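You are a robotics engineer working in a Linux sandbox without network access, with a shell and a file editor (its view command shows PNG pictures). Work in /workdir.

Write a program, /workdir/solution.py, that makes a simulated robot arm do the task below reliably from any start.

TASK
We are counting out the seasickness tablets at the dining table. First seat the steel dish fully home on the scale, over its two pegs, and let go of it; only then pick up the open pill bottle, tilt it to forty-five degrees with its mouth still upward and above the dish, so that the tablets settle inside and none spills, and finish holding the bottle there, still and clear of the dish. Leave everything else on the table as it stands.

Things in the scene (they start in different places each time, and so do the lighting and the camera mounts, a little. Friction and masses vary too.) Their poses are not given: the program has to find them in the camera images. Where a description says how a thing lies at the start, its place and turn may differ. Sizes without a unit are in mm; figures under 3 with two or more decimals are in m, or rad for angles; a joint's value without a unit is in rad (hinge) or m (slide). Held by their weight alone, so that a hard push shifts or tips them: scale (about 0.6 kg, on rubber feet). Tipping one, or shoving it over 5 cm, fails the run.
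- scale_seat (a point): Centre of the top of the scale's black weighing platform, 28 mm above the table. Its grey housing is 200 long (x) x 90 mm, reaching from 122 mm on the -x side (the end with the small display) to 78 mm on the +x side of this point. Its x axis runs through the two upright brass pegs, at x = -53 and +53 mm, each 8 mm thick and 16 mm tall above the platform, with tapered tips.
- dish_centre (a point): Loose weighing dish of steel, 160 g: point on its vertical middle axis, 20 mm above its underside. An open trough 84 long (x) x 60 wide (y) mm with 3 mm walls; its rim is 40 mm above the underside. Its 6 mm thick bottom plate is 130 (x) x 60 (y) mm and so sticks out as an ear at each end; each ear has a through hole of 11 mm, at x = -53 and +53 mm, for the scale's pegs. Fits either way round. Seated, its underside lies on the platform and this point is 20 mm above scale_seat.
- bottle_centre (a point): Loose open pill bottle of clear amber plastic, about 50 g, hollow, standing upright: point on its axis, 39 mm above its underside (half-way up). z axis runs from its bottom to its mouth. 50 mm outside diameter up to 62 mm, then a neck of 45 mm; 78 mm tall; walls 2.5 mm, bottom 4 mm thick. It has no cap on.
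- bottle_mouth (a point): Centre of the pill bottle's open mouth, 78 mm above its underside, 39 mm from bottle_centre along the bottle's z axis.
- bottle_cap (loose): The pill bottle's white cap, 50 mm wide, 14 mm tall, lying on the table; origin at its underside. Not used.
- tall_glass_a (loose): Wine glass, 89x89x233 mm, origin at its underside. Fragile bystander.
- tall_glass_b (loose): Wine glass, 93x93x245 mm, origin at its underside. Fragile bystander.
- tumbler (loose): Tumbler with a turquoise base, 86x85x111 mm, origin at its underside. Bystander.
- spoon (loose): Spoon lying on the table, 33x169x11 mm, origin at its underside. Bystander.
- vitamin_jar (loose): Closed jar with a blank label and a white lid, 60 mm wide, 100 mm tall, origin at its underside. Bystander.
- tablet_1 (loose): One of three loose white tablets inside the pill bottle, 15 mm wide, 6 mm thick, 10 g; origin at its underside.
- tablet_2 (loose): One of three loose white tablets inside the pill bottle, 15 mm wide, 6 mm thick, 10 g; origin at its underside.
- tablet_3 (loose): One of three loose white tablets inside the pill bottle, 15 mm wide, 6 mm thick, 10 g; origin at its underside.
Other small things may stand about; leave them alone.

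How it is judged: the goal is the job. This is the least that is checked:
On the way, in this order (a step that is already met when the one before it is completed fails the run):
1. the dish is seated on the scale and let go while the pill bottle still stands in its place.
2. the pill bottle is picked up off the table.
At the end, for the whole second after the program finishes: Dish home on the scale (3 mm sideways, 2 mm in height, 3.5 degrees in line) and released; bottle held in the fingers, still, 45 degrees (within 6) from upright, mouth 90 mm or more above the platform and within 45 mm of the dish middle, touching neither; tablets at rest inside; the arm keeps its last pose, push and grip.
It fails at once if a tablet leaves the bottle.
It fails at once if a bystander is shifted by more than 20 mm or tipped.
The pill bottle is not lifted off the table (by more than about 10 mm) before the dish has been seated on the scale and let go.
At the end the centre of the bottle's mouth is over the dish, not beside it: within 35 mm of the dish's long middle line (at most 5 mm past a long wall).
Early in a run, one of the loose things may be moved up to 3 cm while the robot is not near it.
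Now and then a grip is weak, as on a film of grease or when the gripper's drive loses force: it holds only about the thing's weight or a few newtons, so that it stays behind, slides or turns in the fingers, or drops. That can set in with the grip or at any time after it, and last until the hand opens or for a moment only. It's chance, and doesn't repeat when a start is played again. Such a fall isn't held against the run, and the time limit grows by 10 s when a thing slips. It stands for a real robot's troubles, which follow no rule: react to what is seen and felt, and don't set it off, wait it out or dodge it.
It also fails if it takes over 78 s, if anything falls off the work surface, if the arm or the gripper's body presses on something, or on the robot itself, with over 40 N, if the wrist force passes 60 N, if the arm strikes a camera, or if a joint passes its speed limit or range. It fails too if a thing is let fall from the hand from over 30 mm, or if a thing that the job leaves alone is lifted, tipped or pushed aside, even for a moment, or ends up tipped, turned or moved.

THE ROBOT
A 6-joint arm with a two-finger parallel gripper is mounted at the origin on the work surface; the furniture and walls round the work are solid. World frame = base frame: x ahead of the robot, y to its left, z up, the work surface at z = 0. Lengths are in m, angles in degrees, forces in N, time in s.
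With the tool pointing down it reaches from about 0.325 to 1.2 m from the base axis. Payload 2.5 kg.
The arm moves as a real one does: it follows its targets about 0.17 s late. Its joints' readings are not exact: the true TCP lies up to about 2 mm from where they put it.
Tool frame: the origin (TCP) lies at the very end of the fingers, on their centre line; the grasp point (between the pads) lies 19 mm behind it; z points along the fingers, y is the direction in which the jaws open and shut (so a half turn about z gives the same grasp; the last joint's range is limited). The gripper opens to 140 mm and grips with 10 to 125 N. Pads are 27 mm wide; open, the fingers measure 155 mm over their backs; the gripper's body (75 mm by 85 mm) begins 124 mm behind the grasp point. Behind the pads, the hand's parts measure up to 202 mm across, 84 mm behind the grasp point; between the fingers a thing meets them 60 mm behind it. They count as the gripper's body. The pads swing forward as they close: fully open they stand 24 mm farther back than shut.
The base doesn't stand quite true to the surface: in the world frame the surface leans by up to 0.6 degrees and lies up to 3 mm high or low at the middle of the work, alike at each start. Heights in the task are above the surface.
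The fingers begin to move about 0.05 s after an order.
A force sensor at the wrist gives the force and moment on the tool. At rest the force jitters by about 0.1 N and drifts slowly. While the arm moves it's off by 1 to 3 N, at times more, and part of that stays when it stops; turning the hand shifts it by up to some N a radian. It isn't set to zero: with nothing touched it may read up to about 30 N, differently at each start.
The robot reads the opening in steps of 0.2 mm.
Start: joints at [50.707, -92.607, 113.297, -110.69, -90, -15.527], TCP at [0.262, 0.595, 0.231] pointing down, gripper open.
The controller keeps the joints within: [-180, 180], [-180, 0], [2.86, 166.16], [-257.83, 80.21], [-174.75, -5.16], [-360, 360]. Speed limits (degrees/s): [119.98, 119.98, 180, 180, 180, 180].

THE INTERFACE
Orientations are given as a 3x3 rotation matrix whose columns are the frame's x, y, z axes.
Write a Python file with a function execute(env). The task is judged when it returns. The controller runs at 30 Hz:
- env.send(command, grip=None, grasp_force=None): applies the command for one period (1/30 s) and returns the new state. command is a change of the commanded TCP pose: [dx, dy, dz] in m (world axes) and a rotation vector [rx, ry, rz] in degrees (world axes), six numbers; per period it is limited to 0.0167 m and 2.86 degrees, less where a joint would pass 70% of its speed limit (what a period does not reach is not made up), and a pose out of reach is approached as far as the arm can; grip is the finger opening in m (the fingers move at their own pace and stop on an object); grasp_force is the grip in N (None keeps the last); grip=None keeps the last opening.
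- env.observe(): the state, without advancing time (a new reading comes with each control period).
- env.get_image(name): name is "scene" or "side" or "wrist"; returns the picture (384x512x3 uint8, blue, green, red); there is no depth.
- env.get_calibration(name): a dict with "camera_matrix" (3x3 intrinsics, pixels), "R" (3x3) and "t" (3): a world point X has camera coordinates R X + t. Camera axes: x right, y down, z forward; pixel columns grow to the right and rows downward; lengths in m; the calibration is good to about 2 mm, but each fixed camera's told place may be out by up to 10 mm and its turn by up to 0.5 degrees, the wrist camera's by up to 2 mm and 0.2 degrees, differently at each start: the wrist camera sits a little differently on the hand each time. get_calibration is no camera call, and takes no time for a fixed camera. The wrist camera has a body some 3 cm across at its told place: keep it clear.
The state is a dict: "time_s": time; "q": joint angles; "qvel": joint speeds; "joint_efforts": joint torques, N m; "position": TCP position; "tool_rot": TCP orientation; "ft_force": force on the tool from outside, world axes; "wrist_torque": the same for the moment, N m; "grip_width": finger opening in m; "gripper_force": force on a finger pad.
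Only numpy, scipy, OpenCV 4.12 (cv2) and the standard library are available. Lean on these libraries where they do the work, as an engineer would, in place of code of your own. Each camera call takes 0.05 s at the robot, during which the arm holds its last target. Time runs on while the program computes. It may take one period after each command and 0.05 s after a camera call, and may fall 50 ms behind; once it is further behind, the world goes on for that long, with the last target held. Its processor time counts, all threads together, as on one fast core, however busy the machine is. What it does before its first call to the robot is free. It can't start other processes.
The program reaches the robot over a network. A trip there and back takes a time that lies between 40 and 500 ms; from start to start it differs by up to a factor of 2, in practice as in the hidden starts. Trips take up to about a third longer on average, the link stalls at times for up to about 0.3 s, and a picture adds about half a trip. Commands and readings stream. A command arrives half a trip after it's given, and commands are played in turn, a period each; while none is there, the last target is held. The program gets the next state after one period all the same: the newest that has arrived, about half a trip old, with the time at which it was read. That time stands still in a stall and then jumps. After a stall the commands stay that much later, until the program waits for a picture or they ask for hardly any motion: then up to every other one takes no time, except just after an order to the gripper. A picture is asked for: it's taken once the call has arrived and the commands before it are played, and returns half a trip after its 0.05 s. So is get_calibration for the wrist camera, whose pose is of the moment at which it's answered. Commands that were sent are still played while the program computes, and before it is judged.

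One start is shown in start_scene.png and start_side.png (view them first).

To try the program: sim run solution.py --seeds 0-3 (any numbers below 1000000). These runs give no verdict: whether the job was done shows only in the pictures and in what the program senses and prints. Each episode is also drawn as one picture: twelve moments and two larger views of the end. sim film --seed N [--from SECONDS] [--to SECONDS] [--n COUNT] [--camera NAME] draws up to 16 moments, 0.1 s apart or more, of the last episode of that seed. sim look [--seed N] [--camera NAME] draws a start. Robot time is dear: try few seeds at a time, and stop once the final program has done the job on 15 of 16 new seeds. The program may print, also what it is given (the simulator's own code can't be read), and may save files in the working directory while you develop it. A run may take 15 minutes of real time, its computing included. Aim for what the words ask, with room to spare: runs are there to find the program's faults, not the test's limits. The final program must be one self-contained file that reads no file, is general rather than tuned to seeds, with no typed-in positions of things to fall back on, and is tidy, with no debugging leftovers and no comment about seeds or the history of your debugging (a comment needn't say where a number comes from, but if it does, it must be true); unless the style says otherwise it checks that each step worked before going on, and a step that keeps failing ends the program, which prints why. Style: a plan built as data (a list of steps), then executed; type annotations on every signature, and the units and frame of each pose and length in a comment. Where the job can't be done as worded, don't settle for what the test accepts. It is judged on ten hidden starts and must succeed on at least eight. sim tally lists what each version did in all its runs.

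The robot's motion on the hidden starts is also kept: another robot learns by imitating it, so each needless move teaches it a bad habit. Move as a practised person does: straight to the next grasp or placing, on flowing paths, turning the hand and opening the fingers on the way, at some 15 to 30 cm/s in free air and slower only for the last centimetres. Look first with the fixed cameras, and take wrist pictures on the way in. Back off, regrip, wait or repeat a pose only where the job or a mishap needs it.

View /workdir/start_scene.png

View /workdir/start_side.png

```bash
cd /workdir; ls -la; sim --help; sim run --help; sim look --help; sim film --help; nproc; python3 -c "import cv2, scipy, numpy; print(cv2.__version__, scipy.__version__, numpy.__version__)"
```

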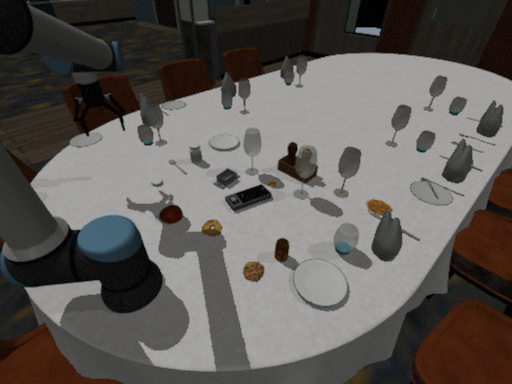

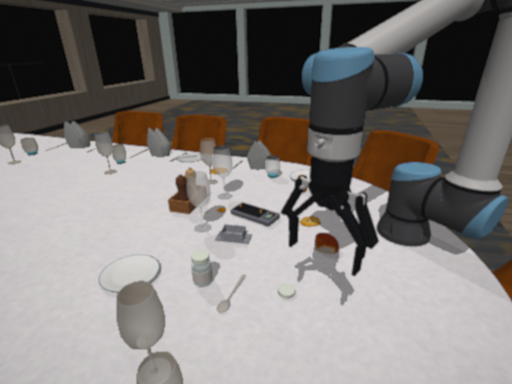

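```text
total 532
drwxr-xr-x  3 agent agent   4096 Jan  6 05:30 .
drwxr-xr-x 23 root  root    4096 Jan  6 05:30 ..
drwxr-xr-x  2 agent agent   4096 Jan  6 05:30 pics
-rw-r--r--  1 agent agent 314539 Jan  1  1970 start_scene.png
-rw-r--r--  1 agent agent 215929 Jan  1  1970 start_side.png
usage: sim [-h] {run,look,film,tally} ...

positional arguments:
  {run,look,film,tally}

options:
  -h, --help            show this help message and exit
usage: sim run [-h] [--seeds SEEDS] [--film] program

positional arguments:
  program

options:
  -h, --help     show this help message and exit
  --seeds SEEDS
  --film
usage: sim look [-h] [--seed SEED] [--camera CAMERA]

options:
  -h, --help       show this help message and exit
  --seed SEED
  --camera CAMERA
usage: sim film [-h] [--seed SEED] [--from START] [--to STOP] [--n N]
                [--camera CAMERA]

options:
  -h, --help       show this help message and exit
  --seed SEED
  --from START
  --to STOP
  --n N
  --camera CAMERA
4
4.12.0 1.16.1 2.3.5
```

```bash
cd /workdir; for s in 0 1 2; do sim look --seed $s; done; sim look --seed 0 --camera wrist; ls -la pics; python3 -c "import matplotlib; print('mpl')"; sim tally
```

```text
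picture: /workdir/pics/look_1.png
picture: /workdir/pics/look_2.png
picture: /workdir/pics/look_3.png
picture: /workdir/pics/look_4.png
total 1128
drwxr-xr-x 2 agent agent   4096 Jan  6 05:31 .
drwxr-xr-x 3 agent agent   4096 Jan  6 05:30 ..
-rw-r--r-- 1 agent agent 306671 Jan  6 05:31 look_1.png
-rw-r--r-- 1 agent agent 310960 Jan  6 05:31 look_2.png
-rw-r--r-- 1 agent agent 312855 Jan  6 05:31 look_3.png
-rw-r--r-- 1 agent agent 211031 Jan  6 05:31 look_4.png
no runs yet
Traceback (most recent call last):
  File "<string>", line 1, in <module>
    import matplotlib; print('mpl')
    ^^^^^^^^^^^^^^^^^
ModuleNotFoundError: No module named 'matplotlib'
```

```bash
cd /workdir; python3 -c "
import cv2,numpy as np
a=[cv2.imread(f'pics/look_{i}.png') for i in range(1,5)]
print([x.shape for x in a])
cv2.imwrite('m.png',cv2.resize(np.vstack([np.hstack(a[:2]),np.hstack(a[2:])]),None,fx=1.6,fy=1.6,interpolation=cv2.INTER_CUBIC))"
```

View /workdir/m.png

```text
[(384, 512, 3), (384, 512, 3), (384, 512, 3), (384, 512, 3)]
```

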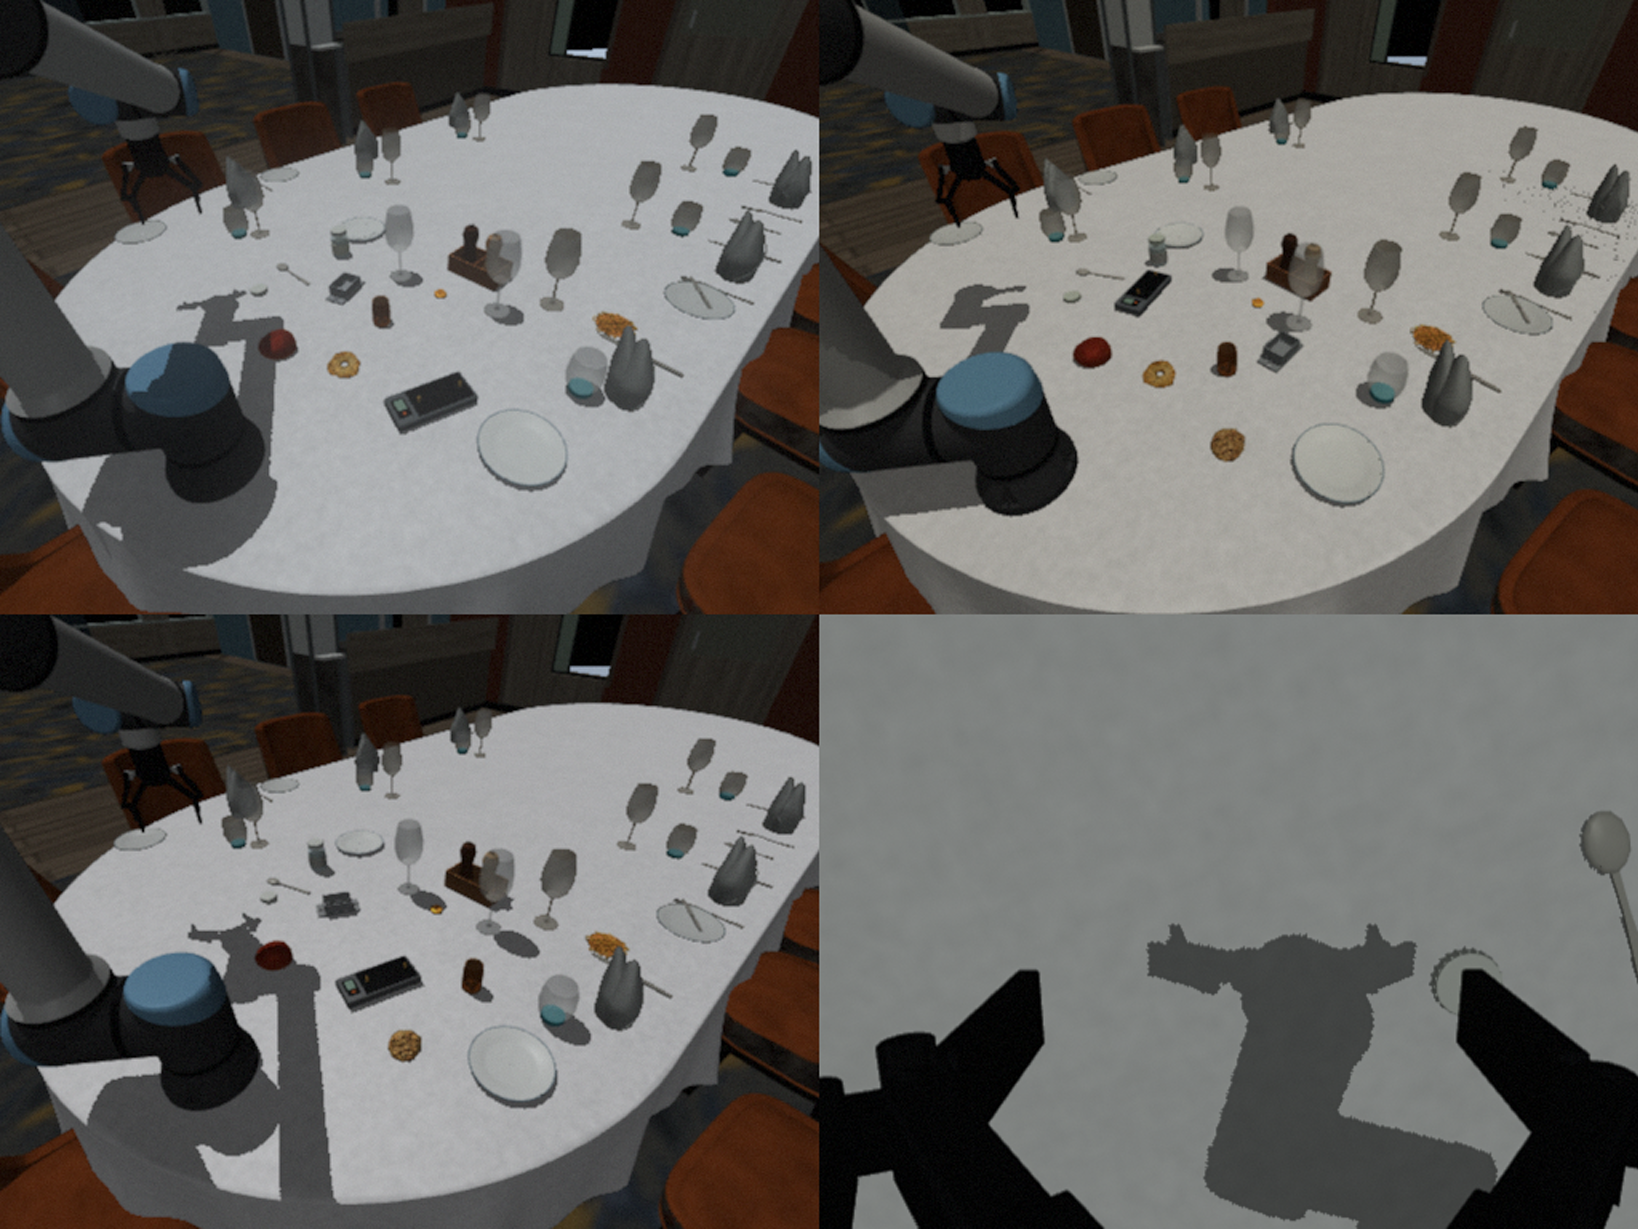

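```bash
cd /workdir; mkdir -p data; cat > cap.py <<'E'
import pickle, os, numpy as np
def execute(env):
    d={'state':env.observe()}
    for n in ('scene','side','wrist'):
        d[n]=(env.get_image(n),env.get_calibration(n)); print(n, env.observe()['time_s'])
    k=len([f for f in os.listdir('data') if f.startswith('s')])
    pickle.dump(d,open(f'data/s{k}.pkl','wb'))
    if k==0:
        print(d['state'])
        for n in ('scene','side','wrist'):
            c=d[n][1]; print(n,c,-np.array(c['R']).T@c['t'])
E
time sim run cap.py --seeds 0-0; ls data
```

```text
seed 0: ran (1.84 s)
  peaks (forces smoothed over 0.04 s; joint_speed as a share of its limit): {'wrist_N': 0.02, 'joint_speed': 0.0}
  printed:
    scene 0.1083
    side 0.2583
    wrist 0.5083
    {'time_s': 0.0, 'q': array([  50.70558205,  -92.60782085,  113.2989517 , -110.68926327,
            -90.0002539 ,  -15.53025866]), 'qvel': array([ 0.03849432, -0.02341001, -0.10141868, -0.06150883, -0.07962744,
           -0.00115188]), 'joint_efforts': array([ 2.05992231e-01, -4.03421787e+01, -4.46559456e+01, -4.27572103e+00,
           -8.40981226e-03,  8.42966102e-03]), 'position': array([0.26196058, 0.59486332, 0.2311938 ]), 'tool_rot': array([[ 4.02972875e-01,  9.15211922e-01, -1.72134665e-05],
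           [ 9.15211921e-01, -4.02972875e-01, -2.80320624e-05],
           [-3.25918378e-05, -4.45780898e-06, -9.99999999e-01]]), 'ft_force': array([  3.8981582 ,   7.57618475, -12.69546265]), 'wrist_torque': array([ 0.18134123, -0.2265934 , -0.07871366]), 'gripper_force': 0.0, 'grip_width': 0.13991900000000002}
    scene {'camera_matrix': array([[275.50420257,   0.        , 251.95189558],
           [  0.        , 275.50420257, 191.06942132],
           [  0.        ,   0.        ,   1.        ]]), 'R': array([[ 0.6808135 , -0.7319286 , -0.02781191],
           [-0.4661418 , -0.40367431, -0.78724766],
           [ 0.56498213,  0.54893312, -0.61600943]]), 't': array([-0.38403673,  0.3228228 ,  0.92281565])} [-0.10943576 -0.65733627  0.81192384]
    side {'camera_matrix': array([[309.22988611,   0.        , 258.85407922],
           [  0.        , 309.22988611, 194.99093393],
           [  0.        ,   0.        ,   1.        ]]), 'R': array([[-0.95245778, -0.30432016, -0.0146089 ],
           [-0.12153033,  0.42345963, -0.89772619],
           [ 0.27938245, -0.85327087, -0.44031155]]), 't': array([0.54803331, 0.12984302, 1.20509426])} [0.20107626 1.14006614 0.65518656]
    wrist {'camera_matrix': array([[392.95103955,   0.        , 259.57899499],
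           [  0.        , 392.95103955, 189.73106174],
           [  0.        ,   0.        ,   1.        ]]), 'R': array([[ 9.14940515e-01, -4.03588585e-01,  3.29424197e-04],
           [-3.92984484e-01, -8.90714410e-01,  2.28453573e-01],
           [-9.19078315e-02, -2.09150889e-01, -9.73554753e-01]]), 't': array([0.00632218, 0.60232386, 0.60869261])} [0.28686313 0.6663587  0.45499047]
1 run
s0.pkl

real	0m5.551s
user	0m0.021s
sys	0m0.011s
```

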